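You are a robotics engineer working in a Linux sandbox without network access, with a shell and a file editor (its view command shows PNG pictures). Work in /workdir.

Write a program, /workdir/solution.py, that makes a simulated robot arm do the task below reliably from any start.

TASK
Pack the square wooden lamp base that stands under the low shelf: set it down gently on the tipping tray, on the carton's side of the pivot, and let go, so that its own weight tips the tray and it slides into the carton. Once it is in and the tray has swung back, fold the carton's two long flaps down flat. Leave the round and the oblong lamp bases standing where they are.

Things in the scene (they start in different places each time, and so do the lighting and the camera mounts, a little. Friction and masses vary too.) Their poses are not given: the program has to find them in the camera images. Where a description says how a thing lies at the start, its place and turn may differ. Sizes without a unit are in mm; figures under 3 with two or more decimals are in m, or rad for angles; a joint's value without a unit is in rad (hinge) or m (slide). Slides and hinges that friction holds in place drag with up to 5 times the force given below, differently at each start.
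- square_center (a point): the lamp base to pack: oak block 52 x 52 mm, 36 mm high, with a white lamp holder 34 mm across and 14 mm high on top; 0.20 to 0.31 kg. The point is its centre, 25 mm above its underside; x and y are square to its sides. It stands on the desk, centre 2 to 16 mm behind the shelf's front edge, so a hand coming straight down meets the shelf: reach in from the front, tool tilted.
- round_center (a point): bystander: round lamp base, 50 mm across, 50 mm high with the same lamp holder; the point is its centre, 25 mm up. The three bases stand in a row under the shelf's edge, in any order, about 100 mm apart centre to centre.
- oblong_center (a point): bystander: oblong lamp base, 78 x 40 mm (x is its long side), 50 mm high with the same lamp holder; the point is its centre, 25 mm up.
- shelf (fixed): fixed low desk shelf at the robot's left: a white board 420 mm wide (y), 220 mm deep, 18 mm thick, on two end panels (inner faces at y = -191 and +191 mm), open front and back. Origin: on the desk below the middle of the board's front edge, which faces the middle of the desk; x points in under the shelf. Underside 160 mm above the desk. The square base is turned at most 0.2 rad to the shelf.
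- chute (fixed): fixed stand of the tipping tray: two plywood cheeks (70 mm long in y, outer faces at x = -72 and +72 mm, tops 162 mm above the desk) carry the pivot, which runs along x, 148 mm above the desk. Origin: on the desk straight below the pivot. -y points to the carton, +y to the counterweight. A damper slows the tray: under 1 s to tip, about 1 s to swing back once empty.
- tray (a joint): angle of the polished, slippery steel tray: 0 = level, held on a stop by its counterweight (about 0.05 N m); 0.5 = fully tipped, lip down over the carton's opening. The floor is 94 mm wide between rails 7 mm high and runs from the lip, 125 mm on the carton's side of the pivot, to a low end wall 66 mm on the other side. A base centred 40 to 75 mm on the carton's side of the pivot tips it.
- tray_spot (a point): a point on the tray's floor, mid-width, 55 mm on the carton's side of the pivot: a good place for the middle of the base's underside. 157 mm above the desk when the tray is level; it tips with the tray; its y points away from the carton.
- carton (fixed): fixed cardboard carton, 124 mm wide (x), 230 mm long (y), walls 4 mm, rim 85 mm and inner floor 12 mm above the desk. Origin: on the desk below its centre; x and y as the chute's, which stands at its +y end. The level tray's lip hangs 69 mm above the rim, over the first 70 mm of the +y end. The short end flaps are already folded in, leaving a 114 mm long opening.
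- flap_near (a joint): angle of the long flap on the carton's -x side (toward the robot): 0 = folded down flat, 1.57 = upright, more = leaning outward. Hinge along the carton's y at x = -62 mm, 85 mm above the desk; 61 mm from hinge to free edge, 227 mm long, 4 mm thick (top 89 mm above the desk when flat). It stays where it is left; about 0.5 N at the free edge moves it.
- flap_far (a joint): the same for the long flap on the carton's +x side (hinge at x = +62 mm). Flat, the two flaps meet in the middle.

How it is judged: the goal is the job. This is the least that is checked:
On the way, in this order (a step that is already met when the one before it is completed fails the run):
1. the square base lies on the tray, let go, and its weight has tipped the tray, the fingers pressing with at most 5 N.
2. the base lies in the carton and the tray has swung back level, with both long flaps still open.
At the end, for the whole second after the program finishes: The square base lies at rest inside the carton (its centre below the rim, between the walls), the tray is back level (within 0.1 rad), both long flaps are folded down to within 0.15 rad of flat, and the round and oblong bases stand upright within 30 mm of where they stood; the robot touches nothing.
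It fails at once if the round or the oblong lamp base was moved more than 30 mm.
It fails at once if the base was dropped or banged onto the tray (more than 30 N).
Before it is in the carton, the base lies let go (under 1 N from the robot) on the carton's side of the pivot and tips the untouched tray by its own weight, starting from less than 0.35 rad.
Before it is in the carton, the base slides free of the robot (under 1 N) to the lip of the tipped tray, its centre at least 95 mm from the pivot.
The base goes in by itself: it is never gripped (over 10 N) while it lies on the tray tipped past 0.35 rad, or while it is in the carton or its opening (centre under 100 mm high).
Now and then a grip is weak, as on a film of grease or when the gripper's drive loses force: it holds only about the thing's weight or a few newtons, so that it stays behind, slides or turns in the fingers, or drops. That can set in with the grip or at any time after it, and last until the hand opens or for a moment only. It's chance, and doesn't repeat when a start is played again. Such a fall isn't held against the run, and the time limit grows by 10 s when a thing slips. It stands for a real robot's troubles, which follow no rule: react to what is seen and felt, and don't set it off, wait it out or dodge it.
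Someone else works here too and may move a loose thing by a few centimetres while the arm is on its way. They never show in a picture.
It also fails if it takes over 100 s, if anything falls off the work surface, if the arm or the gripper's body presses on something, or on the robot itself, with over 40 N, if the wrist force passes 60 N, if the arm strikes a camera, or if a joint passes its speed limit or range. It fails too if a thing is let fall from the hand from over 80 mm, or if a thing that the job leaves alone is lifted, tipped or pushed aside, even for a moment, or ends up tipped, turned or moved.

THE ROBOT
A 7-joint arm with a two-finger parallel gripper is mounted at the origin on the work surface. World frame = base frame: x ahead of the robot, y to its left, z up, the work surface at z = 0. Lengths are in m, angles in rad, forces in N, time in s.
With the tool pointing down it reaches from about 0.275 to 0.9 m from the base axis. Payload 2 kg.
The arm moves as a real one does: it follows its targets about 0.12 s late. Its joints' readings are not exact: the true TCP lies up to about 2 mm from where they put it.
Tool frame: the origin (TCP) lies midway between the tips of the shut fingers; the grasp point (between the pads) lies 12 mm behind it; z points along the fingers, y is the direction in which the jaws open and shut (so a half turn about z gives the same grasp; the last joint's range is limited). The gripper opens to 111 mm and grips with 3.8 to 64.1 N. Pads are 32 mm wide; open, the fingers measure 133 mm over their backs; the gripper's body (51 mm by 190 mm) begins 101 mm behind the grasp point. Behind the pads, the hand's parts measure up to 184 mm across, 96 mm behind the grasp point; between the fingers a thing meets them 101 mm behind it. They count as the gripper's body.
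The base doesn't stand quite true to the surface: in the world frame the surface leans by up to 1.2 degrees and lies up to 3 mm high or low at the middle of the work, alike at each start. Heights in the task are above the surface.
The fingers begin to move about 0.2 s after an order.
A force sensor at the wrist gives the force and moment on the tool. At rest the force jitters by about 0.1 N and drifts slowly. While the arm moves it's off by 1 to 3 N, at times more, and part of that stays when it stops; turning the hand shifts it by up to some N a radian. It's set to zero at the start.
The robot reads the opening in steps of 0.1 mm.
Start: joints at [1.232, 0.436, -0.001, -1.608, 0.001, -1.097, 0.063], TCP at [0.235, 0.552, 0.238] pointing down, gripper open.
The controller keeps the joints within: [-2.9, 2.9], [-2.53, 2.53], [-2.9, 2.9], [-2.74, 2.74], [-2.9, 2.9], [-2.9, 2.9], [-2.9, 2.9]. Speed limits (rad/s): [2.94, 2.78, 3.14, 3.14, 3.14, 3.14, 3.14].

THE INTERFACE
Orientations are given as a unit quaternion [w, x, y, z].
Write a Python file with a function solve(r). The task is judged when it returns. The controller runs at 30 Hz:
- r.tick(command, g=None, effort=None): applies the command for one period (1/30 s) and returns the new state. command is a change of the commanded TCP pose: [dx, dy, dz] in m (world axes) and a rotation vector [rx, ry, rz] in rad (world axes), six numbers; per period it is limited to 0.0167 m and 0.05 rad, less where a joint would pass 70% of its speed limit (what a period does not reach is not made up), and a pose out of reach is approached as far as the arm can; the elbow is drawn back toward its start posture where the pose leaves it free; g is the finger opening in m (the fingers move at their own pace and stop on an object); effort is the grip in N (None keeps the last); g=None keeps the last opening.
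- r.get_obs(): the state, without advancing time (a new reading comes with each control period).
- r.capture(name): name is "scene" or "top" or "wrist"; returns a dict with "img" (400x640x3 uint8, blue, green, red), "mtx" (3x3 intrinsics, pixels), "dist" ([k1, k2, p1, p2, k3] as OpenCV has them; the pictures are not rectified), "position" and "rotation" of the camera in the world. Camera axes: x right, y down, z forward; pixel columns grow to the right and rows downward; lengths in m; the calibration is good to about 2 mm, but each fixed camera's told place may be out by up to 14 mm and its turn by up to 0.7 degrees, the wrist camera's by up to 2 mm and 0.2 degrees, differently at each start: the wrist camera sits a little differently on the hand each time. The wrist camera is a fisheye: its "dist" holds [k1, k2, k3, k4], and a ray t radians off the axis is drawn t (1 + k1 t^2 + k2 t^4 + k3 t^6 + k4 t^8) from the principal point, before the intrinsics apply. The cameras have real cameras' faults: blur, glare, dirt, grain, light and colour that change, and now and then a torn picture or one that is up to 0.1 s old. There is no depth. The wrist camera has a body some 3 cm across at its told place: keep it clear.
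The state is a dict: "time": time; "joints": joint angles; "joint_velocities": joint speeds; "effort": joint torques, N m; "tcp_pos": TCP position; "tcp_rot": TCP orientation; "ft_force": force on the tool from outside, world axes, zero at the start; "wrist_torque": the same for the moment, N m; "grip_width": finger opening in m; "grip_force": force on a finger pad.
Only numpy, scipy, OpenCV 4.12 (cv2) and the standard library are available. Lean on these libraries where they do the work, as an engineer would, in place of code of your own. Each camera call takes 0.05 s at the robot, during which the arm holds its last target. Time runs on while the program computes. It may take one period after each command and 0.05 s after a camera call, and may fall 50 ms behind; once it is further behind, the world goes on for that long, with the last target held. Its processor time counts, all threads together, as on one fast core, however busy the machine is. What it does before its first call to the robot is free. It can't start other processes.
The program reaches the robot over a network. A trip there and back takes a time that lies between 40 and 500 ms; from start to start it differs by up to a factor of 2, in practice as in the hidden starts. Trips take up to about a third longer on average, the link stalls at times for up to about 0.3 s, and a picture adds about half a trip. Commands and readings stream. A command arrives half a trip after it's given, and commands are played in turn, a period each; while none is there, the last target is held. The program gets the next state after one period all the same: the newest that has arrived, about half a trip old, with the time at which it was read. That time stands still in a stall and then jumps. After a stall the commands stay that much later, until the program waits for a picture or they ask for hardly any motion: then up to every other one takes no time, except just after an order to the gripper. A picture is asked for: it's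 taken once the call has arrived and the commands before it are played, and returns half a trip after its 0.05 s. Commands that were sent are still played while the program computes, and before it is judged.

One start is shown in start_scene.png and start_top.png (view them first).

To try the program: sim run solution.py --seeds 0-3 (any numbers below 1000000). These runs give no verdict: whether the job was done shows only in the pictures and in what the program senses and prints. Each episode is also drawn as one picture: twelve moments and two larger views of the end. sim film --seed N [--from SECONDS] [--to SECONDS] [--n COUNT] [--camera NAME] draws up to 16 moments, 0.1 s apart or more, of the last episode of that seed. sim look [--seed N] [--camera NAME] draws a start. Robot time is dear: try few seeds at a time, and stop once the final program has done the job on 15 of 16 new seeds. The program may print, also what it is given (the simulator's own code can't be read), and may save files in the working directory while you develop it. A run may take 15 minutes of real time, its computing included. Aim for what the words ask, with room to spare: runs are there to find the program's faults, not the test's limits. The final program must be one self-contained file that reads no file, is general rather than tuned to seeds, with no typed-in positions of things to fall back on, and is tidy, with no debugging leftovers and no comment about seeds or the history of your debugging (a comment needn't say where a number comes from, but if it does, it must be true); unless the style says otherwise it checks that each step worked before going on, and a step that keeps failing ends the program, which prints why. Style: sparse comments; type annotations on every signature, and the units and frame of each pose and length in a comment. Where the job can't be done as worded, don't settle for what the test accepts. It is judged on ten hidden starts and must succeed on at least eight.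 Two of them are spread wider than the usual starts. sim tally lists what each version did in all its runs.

View /workdir/start_scene.png

View /workdir/start_top.png

```bash
cd /workdir; ls -la; sim --help; nproc; python3 -c "import cv2,scipy,sys;print(cv2.__version__,scipy.__version__,sys.version)"
```

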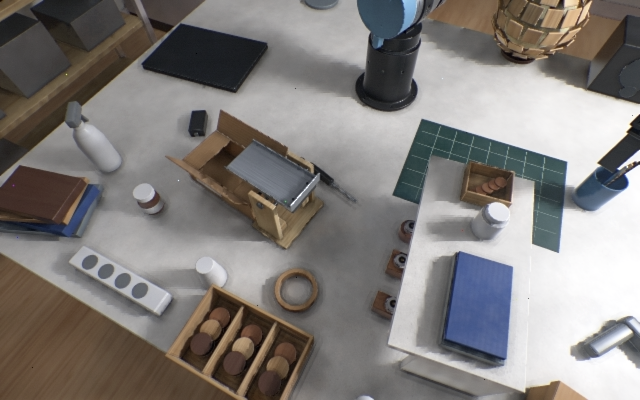

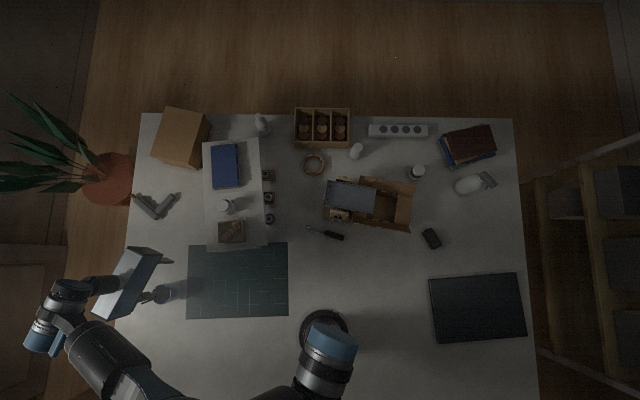

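```text
total 696
drwxr-xr-x  3 agent agent   4096 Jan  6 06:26 .
drwxr-xr-x 23 root  root    4096 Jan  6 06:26 ..
drwxr-xr-x  2 agent agent   4096 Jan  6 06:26 pics
-rw-r--r--  1 agent agent 349533 Jan  1  1970 start_scene.png
-rw-r--r--  1 agent agent 344216 Jan  1  1970 start_top.png
usage: sim [-h] {run,look,film,tally} ...

positional arguments:
  {run,look,film,tally}

options:
  -h, --help            show this help message and exit
4
4.12.0 1.16.1 3.13.15 (main, Aug  5 2026, 12:25:43) [GCC 15.3.0]
```

```bash
cd /workdir; for c in run look film tally; do sim $c --help; done; ls pics; sim tally; for s in 0 1 2 3 4 5; do sim look --seed $s; done; ls pics
```

```text
usage: sim run [-h] [--seeds SEEDS] [--film] program

positional arguments:
  program

options:
  -h, --help     show this help message and exit
  --seeds SEEDS
  --film
usage: sim look [-h] [--seed SEED] [--camera CAMERA]

options:
  -h, --help       show this help message and exit
  --seed SEED
  --camera CAMERA
usage: sim film [-h] [--seed SEED] [--from START] [--to STOP] [--n N]
                [--camera CAMERA]

options:
  -h, --help       show this help message and exit
  --seed SEED
  --from START
  --to STOP
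  --n N
  --camera CAMERA
usage: sim tally [-h] [program]

positional arguments:
  program

options:
  -h, --help  show this help message and exit
no runs yet
picture: /workdir/pics/look_1.png
picture: /workdir/pics/look_2.png
picture: /workdir/pics/look_3.png
picture: /workdir/pics/look_4.png
picture: /workdir/pics/look_5.png
picture: /workdir/pics/look_6.png
look_1.png
look_2.png
look_3.png
look_4.png
look_5.png
look_6.png
```

View /workdir/pics/look_1.png

View /workdir/pics/look_2.png

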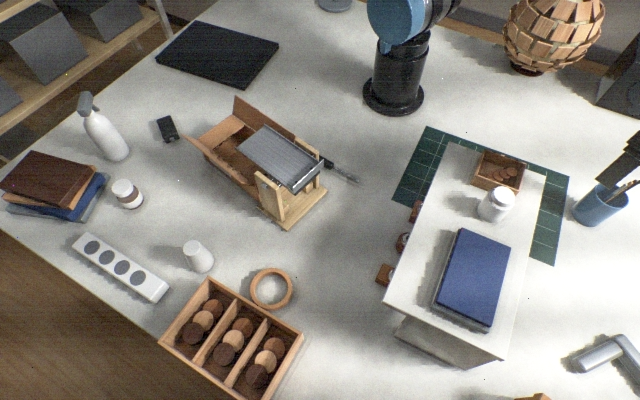

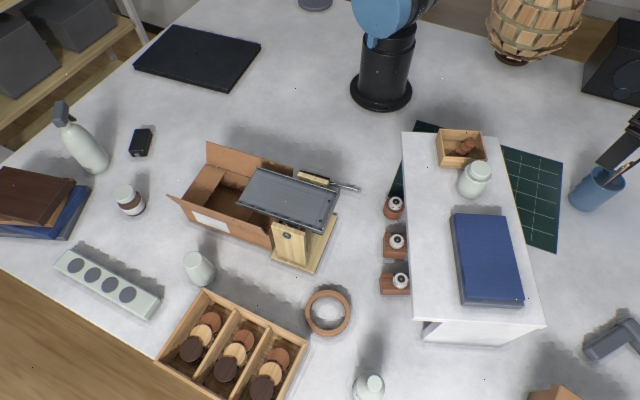

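```bash
cd /workdir; mkdir -p dev data; cat > dev/p0.py <<'E'
import pickle, numpy as np, time, os
def solve(r):
    o=r.get_obs(); print(o)
    d={}
    for n in ('scene','top','wrist'):
        d[n]=r.capture(n); print(n,{k:v for k,v in d[n].items() if k!='img'}, r.get_obs()['time'])
    pickle.dump((o,d),open('data/p0.pkl','wb'))
    print([a for a in dir(r) if not a.startswith('_')], os.getcwd())
E
sim run dev/p0.py --seeds 0; python3 -c "
import cv2,numpy as np,pickle
o,d=pickle.load(open('data/p0.pkl','rb'))
cv2.imwrite('a.png',np.vstack([d['top']['img'],d['wrist']['img']]))
cv2.imwrite('b.png',np.vstack([np.hstack([cv2.imread(f'pics/look_{i}.png') for i in j]) for j in ((3,4),(5,6))]))
"
```

View /workdir/a.png

View /workdir/b.png

```text
seed 0: ran (2.93 s)
  peaks (forces smoothed over 0.04 s; joint_speed as a share of its limit): {'wrist_N': 0.02, 'joint_speed': 0.0}
  printed:
    {'time': 0.0, 'joints': array([ 1.23236565e+00,  4.36950264e-01, -1.08140430e-03, -1.60899864e+00,
            7.14165590e-04, -1.09720532e+00,  6.30547228e-02]), 'joint_velocities': array([-0.00103593, -0.00041535, -0.00067274,  0.00014323,  0.00058917,
            0.00084367,  0.00048706]), 'effort': array([ 1.90779443e-01, -3.88264598e+01, -1.88851403e+00,  1.40015465e+01,
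           -6.85450751e-01,  3.23914590e-02,  8.78955521e-03]), 'tcp_pos': array([0.23491698, 0.55155235, 0.2377719 ]), 'tcp_rot': array([ 3.99827036e-04,  8.34262357e-01,  5.51367122e-01, -6.76330172e-04]), 'ft_force': array([0., 0., 0.]), 'wrist_torque': array([-0.00146044, -0.00094466, -0.00219673]), 'grip_force': 0.0, 'grip_width': 0.11118}
    scene {'mtx': array([[361.84166667,   0.        , 319.43333333],
           [  0.        , 361.36666667, 198.23333333],
           [  0.        ,   0.        ,   1.        ]]), 'dist': array([-0.05131,  0.06301, -0.00028,  0.00131, -0.0217 ]), 'position': array([0.89914044, 0.24296849, 0.82439447]), 'rotation': array([-0.13994707,  0.48413174,  0.83021308, -0.23828034])} 0.375
    top {'mtx': array([[291.3       ,   0.        , 319.65555556],
           [  0.        , 291.3       , 205.48888889],
           [  0.        ,   0.        ,   1.        ]]), 'dist': array([0., 0., 0., 0., 0.]), 'position': array([0.33446473, 0.02435706, 1.23994911]), 'rotation': array([ 0.0561255 , -0.70024363,  0.70868235, -0.06540729])} 0.925
    wrist {'mtx': array([[178.94      ,   0.        , 321.24      ],
           [  0.        , 178.94      , 203.56666667],
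           [  0.        ,   0.        ,   1.        ]]), 'dist': array([ 0.07289, -0.02824,  0.00303, -0.00043]), 'position': array([0.25357597, 0.61915411, 0.43498322]), 'rotation': array([ 0.10912402,  0.97362803, -0.19914081, -0.02198495])} 1.475
    ['PlanningError', 'capture', 'get_obs', 'tick'] /workdir
1 run
```

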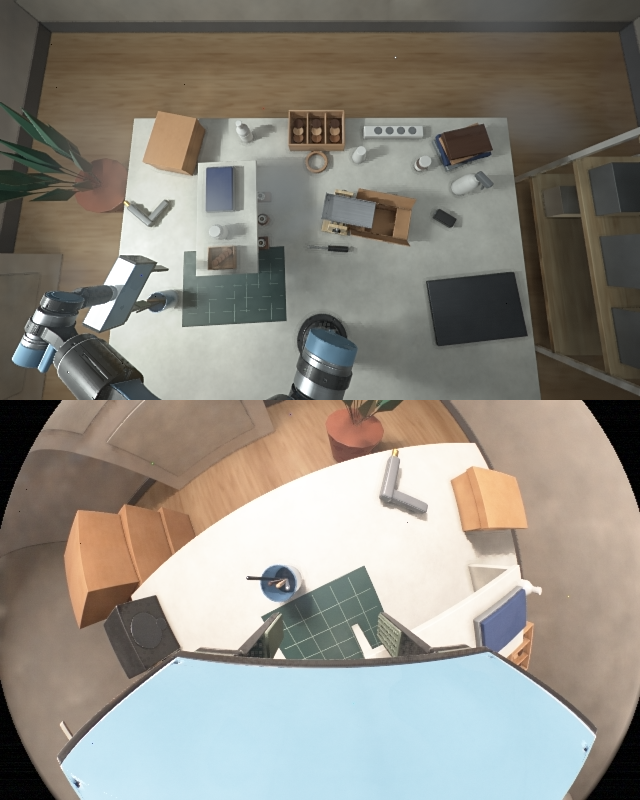

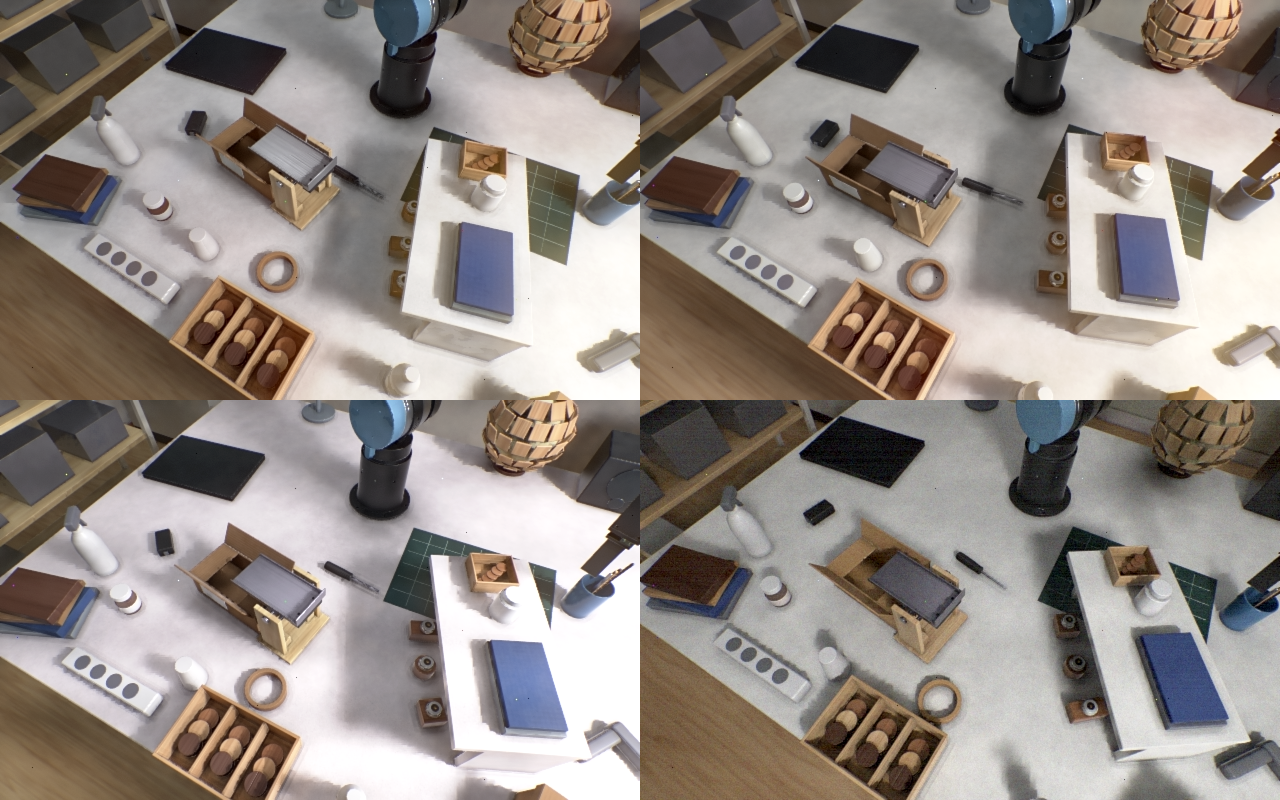

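```bash
cd /workdir; cat > dev/arm.py <<'E'
import numpy as np, pickle, time
from scipy.spatial.transform import Rotation as Rot
def quat(q): return Rot.from_quat(q,scalar_first=True)
def tool(yaw,tilt=0.): return Rot.from_euler('z',yaw)*Rot.from_euler('y',-tilt)*Rot.from_euler('x',np.pi)
class Arm:
    def __init__(s,r):
        s.r=r; s.o=r.get_obs(); s.p=s.o['tcp_pos'].copy(); s.R=quat(s.o['tcp_rot']); s.log=[]; s.pics=[]
    def tick(s,c=np.zeros(6),g=None,e=None):
        s.o=s.r.tick(list(c),g,e); s.log.append((s.p.copy(),s.o))
    def move(s,p,R=None,v=0.25,w=0.8):
        R=s.R if R is None else R
        d=np.array(p)-s.p; rv=(R*s.R.inv()).as_rotvec()
        n=int(30*max(1.5*np.linalg.norm(d)/v,1.5*np.linalg.norm(rv)/w,0.3))
        u=np.linspace(0,1,n+1); u=u*u*(3-2*u)
        for k in np.diff(u):
            s.p=s.p+d*k; s.tick(np.r_[d*k,rv*k])
        s.R=R
    def wait(s,t,g=None):
        for _ in range(int(t*30)): s.tick(g=g)
    def snap(s,n='wrist'):
        c=s.r.capture(n); c['name']=n; s.o=s.r.get_obs(); c['obs']=s.o; s.pics.append(c); return c
E
cat > dev/p1.py <<'E'
import sys; sys.path.insert(0,'/workdir/dev')
from arm import *
import os
def solve(r):
    a=Arm(r); np.set_printoptions(precision=4,suppress=True)
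    a.snap('top'); a.snap('scene')
    a.move(a.p+[0,0,0.13])
    Y=np.pi/2
    for p,R in [((0.48,0.08,0.34),tool(Y)),((0.48,0.06,0.24),tool(Y,0.6)),((0.48,-0.15,0.26),tool(Y)),((0.48,-0.22,0.24),tool(Y,0.6)),((0.38,-0.22,0.26),tool(Y)),((0.6,-0.22,0.26),tool(Y))]:
        a.move(p,R); a.wait(0.4); c=a.snap()
        print(round(a.o['time'],2),a.o['tcp_pos']-a.p,(quat(a.o['tcp_rot'])*a.R.inv()).as_rotvec(),a.o['joints'],a.o['ft_force'])
    k=len([f for f in os.listdir('data') if f.startswith('s1_')])
    pickle.dump((a.pics,a.log),open(f'data/s1_{time.time():.3f}.pkl','wb'))
E
sim run dev/p1.py --seeds 0-2; ls data pics; python3 -c "
import cv2,numpy as np,pickle,glob
f=sorted(glob.glob('data/s1_*'))[0]
P,_=pickle.load(open(f,'rb'))
I=[p['img'][:300] for p in P[2:]]
cv2.imwrite('a.png',cv2.resize(np.vstack([np.hstack(I[i:i+2]) for i in (0,2,4)]),None,fx=1.5,fy=1.5,interpolation=cv2.INTER_CUBIC))
"
```

View /workdir/a.png

```text
seed 0: ran (18.12 s)
  peaks (forces smoothed over 0.04 s; joint_speed as a share of its limit): {'wrist_N': 1.48, 'joint_speed': 0.36}
  printed:
    5.98 [0.0003 0.0005 0.0008] [ 0.0018 -0.0002  0.0001] [ 0.4164  0.2024 -0.2064 -1.6909  0.0452 -1.2521 -1.371 ] [-1.8452  0.129  -0.0978]
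    8.06 [0.0003 0.0011 0.0012] [ 0.002  -0.0011  0.0012] [-0.1638  0.3542 -0.0824 -1.8439  0.663  -1.1979 -2.145 ] [-1.6701 -0.2872  2.4007]
    10.29 [0.0002 0.0003 0.0008] [ 0.0016 -0.0002 -0.0003] [-0.0923  0.2871 -0.1688 -1.7864  0.0561 -1.0728 -1.8516] [-1.8522 -0.1492  0.1928]
    12.36 [0.0004 0.0009 0.0013] [ 0.0014 -0.0009  0.0009] [-0.6993  0.5446  0.0491 -1.5289  0.4435 -1.4712 -2.3607] [-2.0117 -0.1419  2.5003]
    14.45 [-0.0002 -0.0001  0.0002] [ 0.0017  0.0013 -0.0014] [-0.367   0.1574 -0.0815 -1.9476  0.0159 -1.0391 -2.025 ] [-1.9771  0.0511 -0.0311]
    16.68 [0.0003 0.0009 0.001 ] [ 0.0017 -0.0007  0.0005] [-0.315   0.4788  0.0357 -1.4777 -0.0157 -1.1852 -1.8487] [-1.8567  0.2587 -0.2909]
seed 1: ran (17.67 s)
  peaks (forces smoothed over 0.04 s; joint_speed as a share of its limit): {'wrist_N': 1.66, 'joint_speed': 0.36}
  printed:
    5.72 [0.0003 0.0005 0.0008] [ 0.0018 -0.0002  0.0001] [ 0.4165  0.2025 -0.2065 -1.6908  0.0453 -1.2522 -1.371 ] [0.5615 1.0968 0.033 ]
    7.75 [0.0003 0.0008 0.0011] [ 0.0019 -0.0008  0.0005] [-0.1644  0.3544 -0.0824 -1.8439  0.663  -1.198  -2.1448] [ 0.9391 -0.5141 -0.815 ]
    9.92 [0.0002 0.0003 0.0008] [ 0.0016 -0.0002 -0.0003] [-0.0923  0.2871 -0.1688 -1.7863  0.056  -1.073  -1.8516] [0.7196 1.0985 0.1376]
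    11.99 [0.0005 0.0009 0.0014] [ 0.0014 -0.001   0.0009] [-0.6992  0.5445  0.049  -1.5288  0.4436 -1.4713 -2.3606] [ 1.1419 -0.5409 -1.3287]
    14.05 [-0.0003 -0.0003  0.0001] [ 0.0018  0.0015 -0.0021] [-0.3675  0.1575 -0.0815 -1.9476  0.016  -1.0392 -2.0248] [ 0.9966  1.1342 -0.0476]
    16.24 [0.0003 0.0008 0.0011] [ 0.0016 -0.0007  0.0004] [-0.315   0.4787  0.0357 -1.4777 -0.0158 -1.1853 -1.8486] [0.5191 0.8803 0.2428]
seed 2: ran (19.1 s)
  peaks (forces smoothed over 0.04 s; joint_speed as a share of its limit): {'wrist_N': 1.8, 'joint_speed': 0.36}
  printed:
    6.2 [0.0003 0.0005 0.0009] [ 0.0017 -0.0003  0.    ] [ 0.4163  0.2024 -0.2064 -1.6908  0.0451 -1.2522 -1.3709] [0.3155 0.4458 0.1019]
    8.5 [0.0003 0.0007 0.0012] [ 0.0016 -0.0009  0.0004] [-0.1644  0.3542 -0.0824 -1.8439  0.6627 -1.1978 -2.1446] [ 0.437  -0.0154 -0.2157]
    10.86 [0.0002 0.0002 0.0008] [ 0.0015 -0.0002 -0.0005] [-0.0924  0.2871 -0.1688 -1.7863  0.0559 -1.0728 -1.8514] [0.129  0.2715 0.0534]
    13.08 [0.0004 0.0007 0.0013] [ 0.0012 -0.0008  0.0006] [-0.6995  0.5446  0.0491 -1.5288  0.4433 -1.4712 -2.3604] [ 0.2886 -0.0579 -0.3737]
    15.22 [-0.0002 -0.0001  0.0002] [ 0.0017  0.0014 -0.0016] [-0.367   0.1574 -0.0815 -1.9477  0.0159 -1.0391 -2.0248] [0.0405 0.4959 0.0672]
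    17.62 [0.0003 0.0008 0.0011] [ 0.0016 -0.0005  0.0003] [-0.315   0.4788  0.0356 -1.4776 -0.0159 -1.1854 -1.8485] [ 0.0104  0.2687 -0.0924]
seed 0 drawn, picture: /workdir/pics/film_4_0.png
seed 1 drawn, picture: /workdir/pics/film_4_1.png
seed 2 drawn, picture: /workdir/pics/film_4_2.png
3 run
data:
p0.pkl
s1_1799216931.412.pkl
s1_1799216931.518.pkl
s1_1799216931.802.pkl

pics:
film_4_0.png
film_4_1.png
film_4_2.png
look_1.png
look_2.png
look_3.png
look_4.png
look_5.png
look_6.png
```

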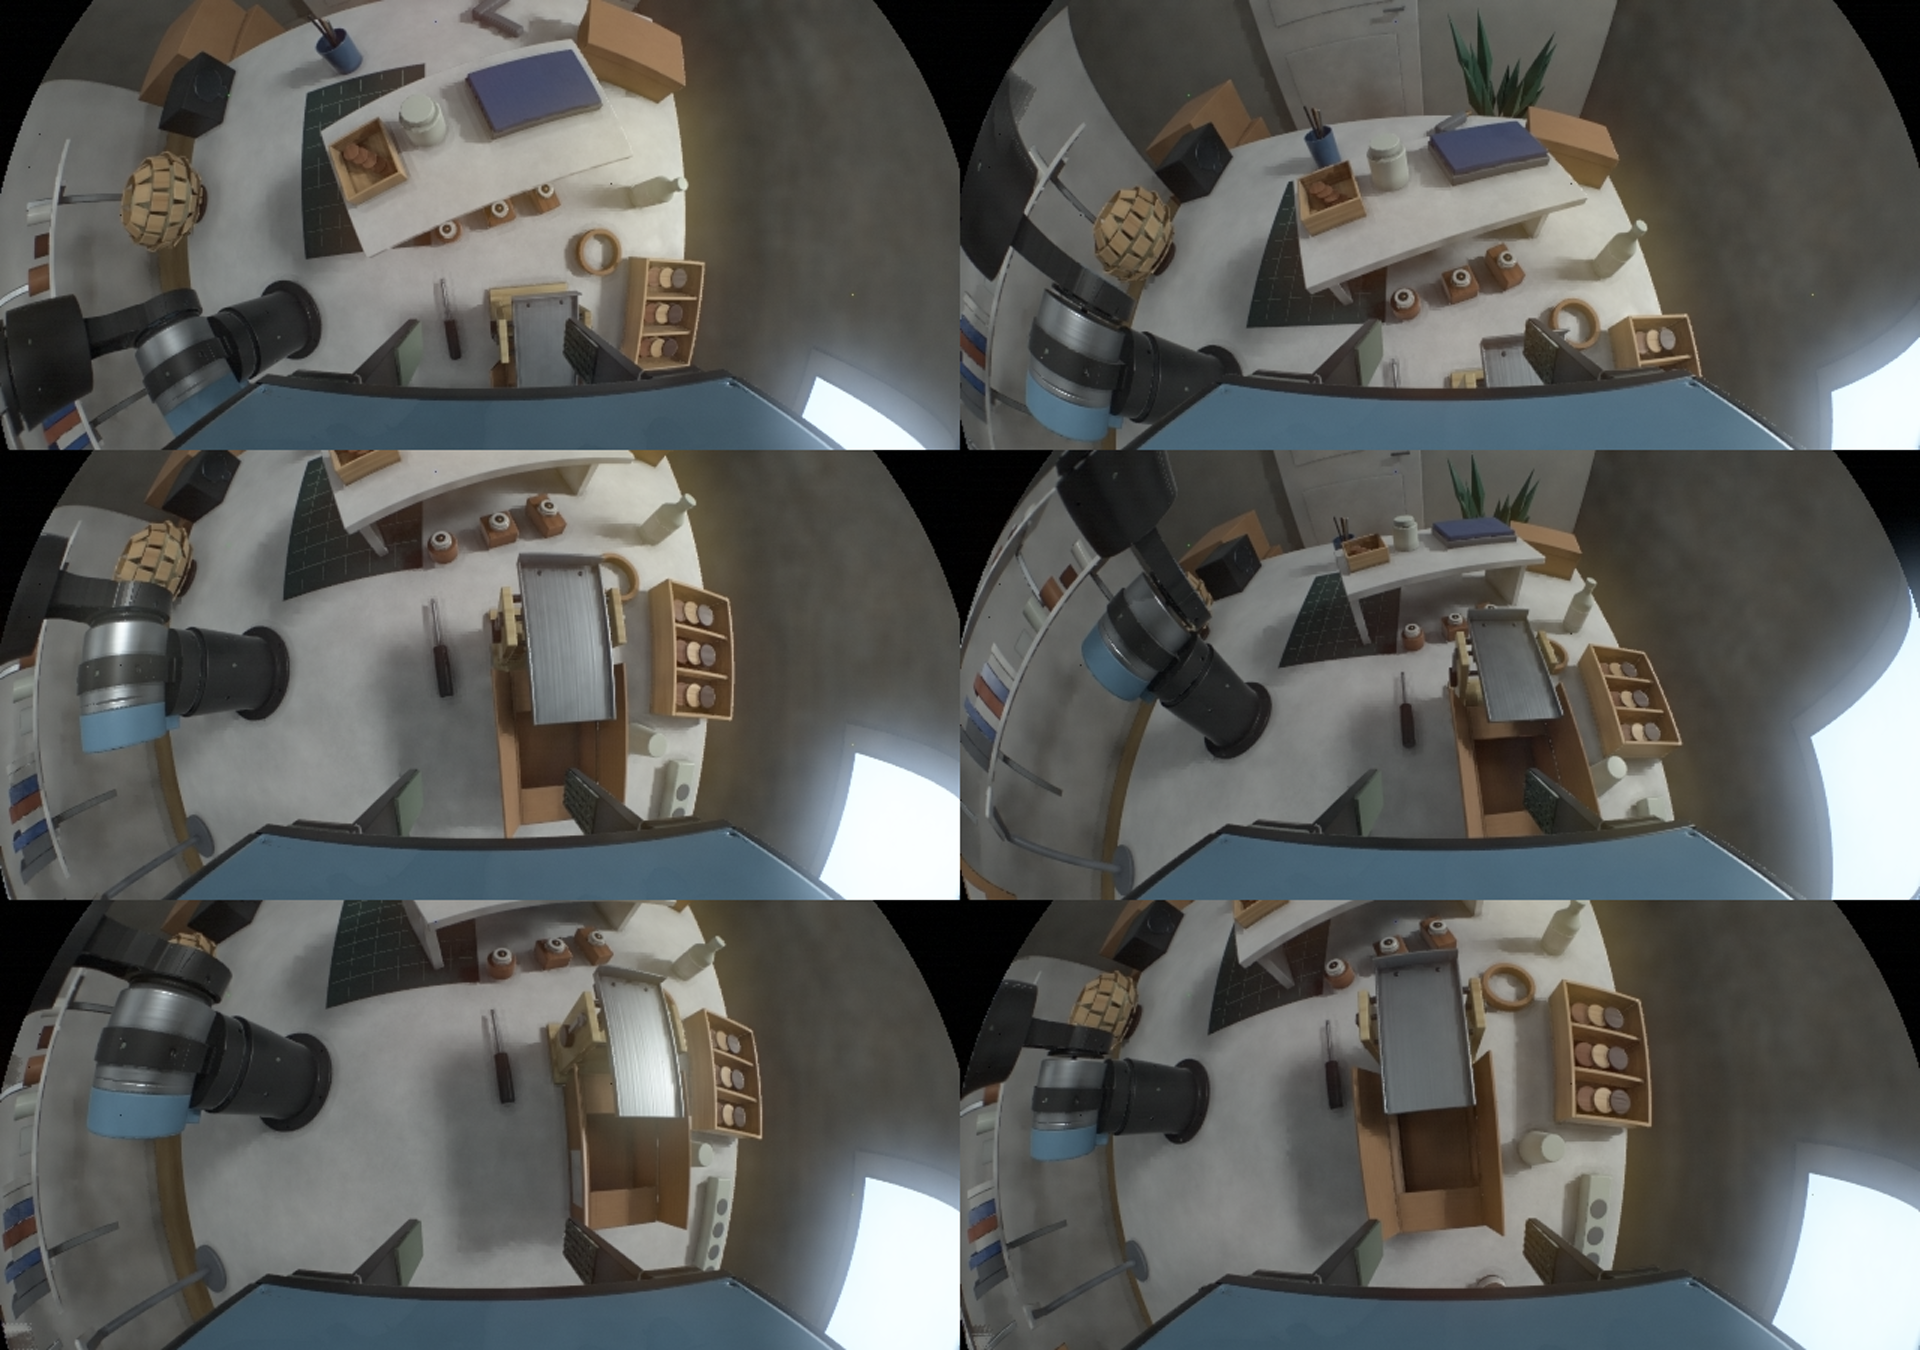

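```bash
cd /workdir; cat > dev/cam.py <<'E'
import cv2,numpy as np,pickle,glob
from scipy.spatial.transform import Rotation as Rot
def proj(c,P):
    R=Rot.from_quat(c['rotation'],scalar_first=True).as_matrix(); Q=(P-c['position'])@R
    K=c['mtx'];k=c['dist']
    if len(k)==4:
        r=np.hypot(Q[...,0],Q[...,1])+1e-12;t=np.arctan2(r,Q[...,2]);t2=t*t
        s=t*(1+t2*(k[0]+t2*(k[1]+t2*(k[2]+t2*k[3]))))/r; x=Q[...,0]*s;y=Q[...,1]*s
    else:
        x=Q[...,0]/Q[...,2];y=Q[...,1]/Q[...,2];r2=x*x+y*y;f=1+r2*(k[0]+r2*(k[1]+r2*k[4]))
        x,y=x*f+2*k[2]*x*y+k[3]*(r2+2*x*x),y*f+k[2]*(r2+2*y*y)+2*k[3]*x*y
    return np.stack([K[0,0]*x+K[0,2],K[1,1]*y+K[1,2]],-1)
def ortho(c,z,x0,x1,y0,y1,s=0.001):
    X,Y=np.meshgrid(np.arange(x0,x1,s),np.arange(y1,y0,-s))
    uv=proj(c,np.stack([X,Y,X*0+z],-1)).astype(np.float32)
    return cv2.remap(c['img'],uv[...,0],uv[...,1],cv2.INTER_CUBIC)
E
python3 -c "
import sys;sys.path.insert(0,'dev')
from cam import *
rows=[];r2=[]
for f in sorted(glob.glob('data/s1_*')):
  P,_=pickle.load(open(f,'rb'))
  rows.append(np.hstack([ortho(P[i],0.157,0.35,0.7,-0.3,0.15) for i in (0,1,4,6,7)]))
  r2.append(np.hstack([ortho(P[i],0.036,0.3,0.75,0.1,0.4) for i in (0,1,3,4)]))
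cv2.imwrite('a.png',np.vstack(rows));cv2.imwrite('b.png',np.vstack(r2))
"
```

View /workdir/a.png

View /workdir/b.png

View /workdir/pics/film_4_1.png

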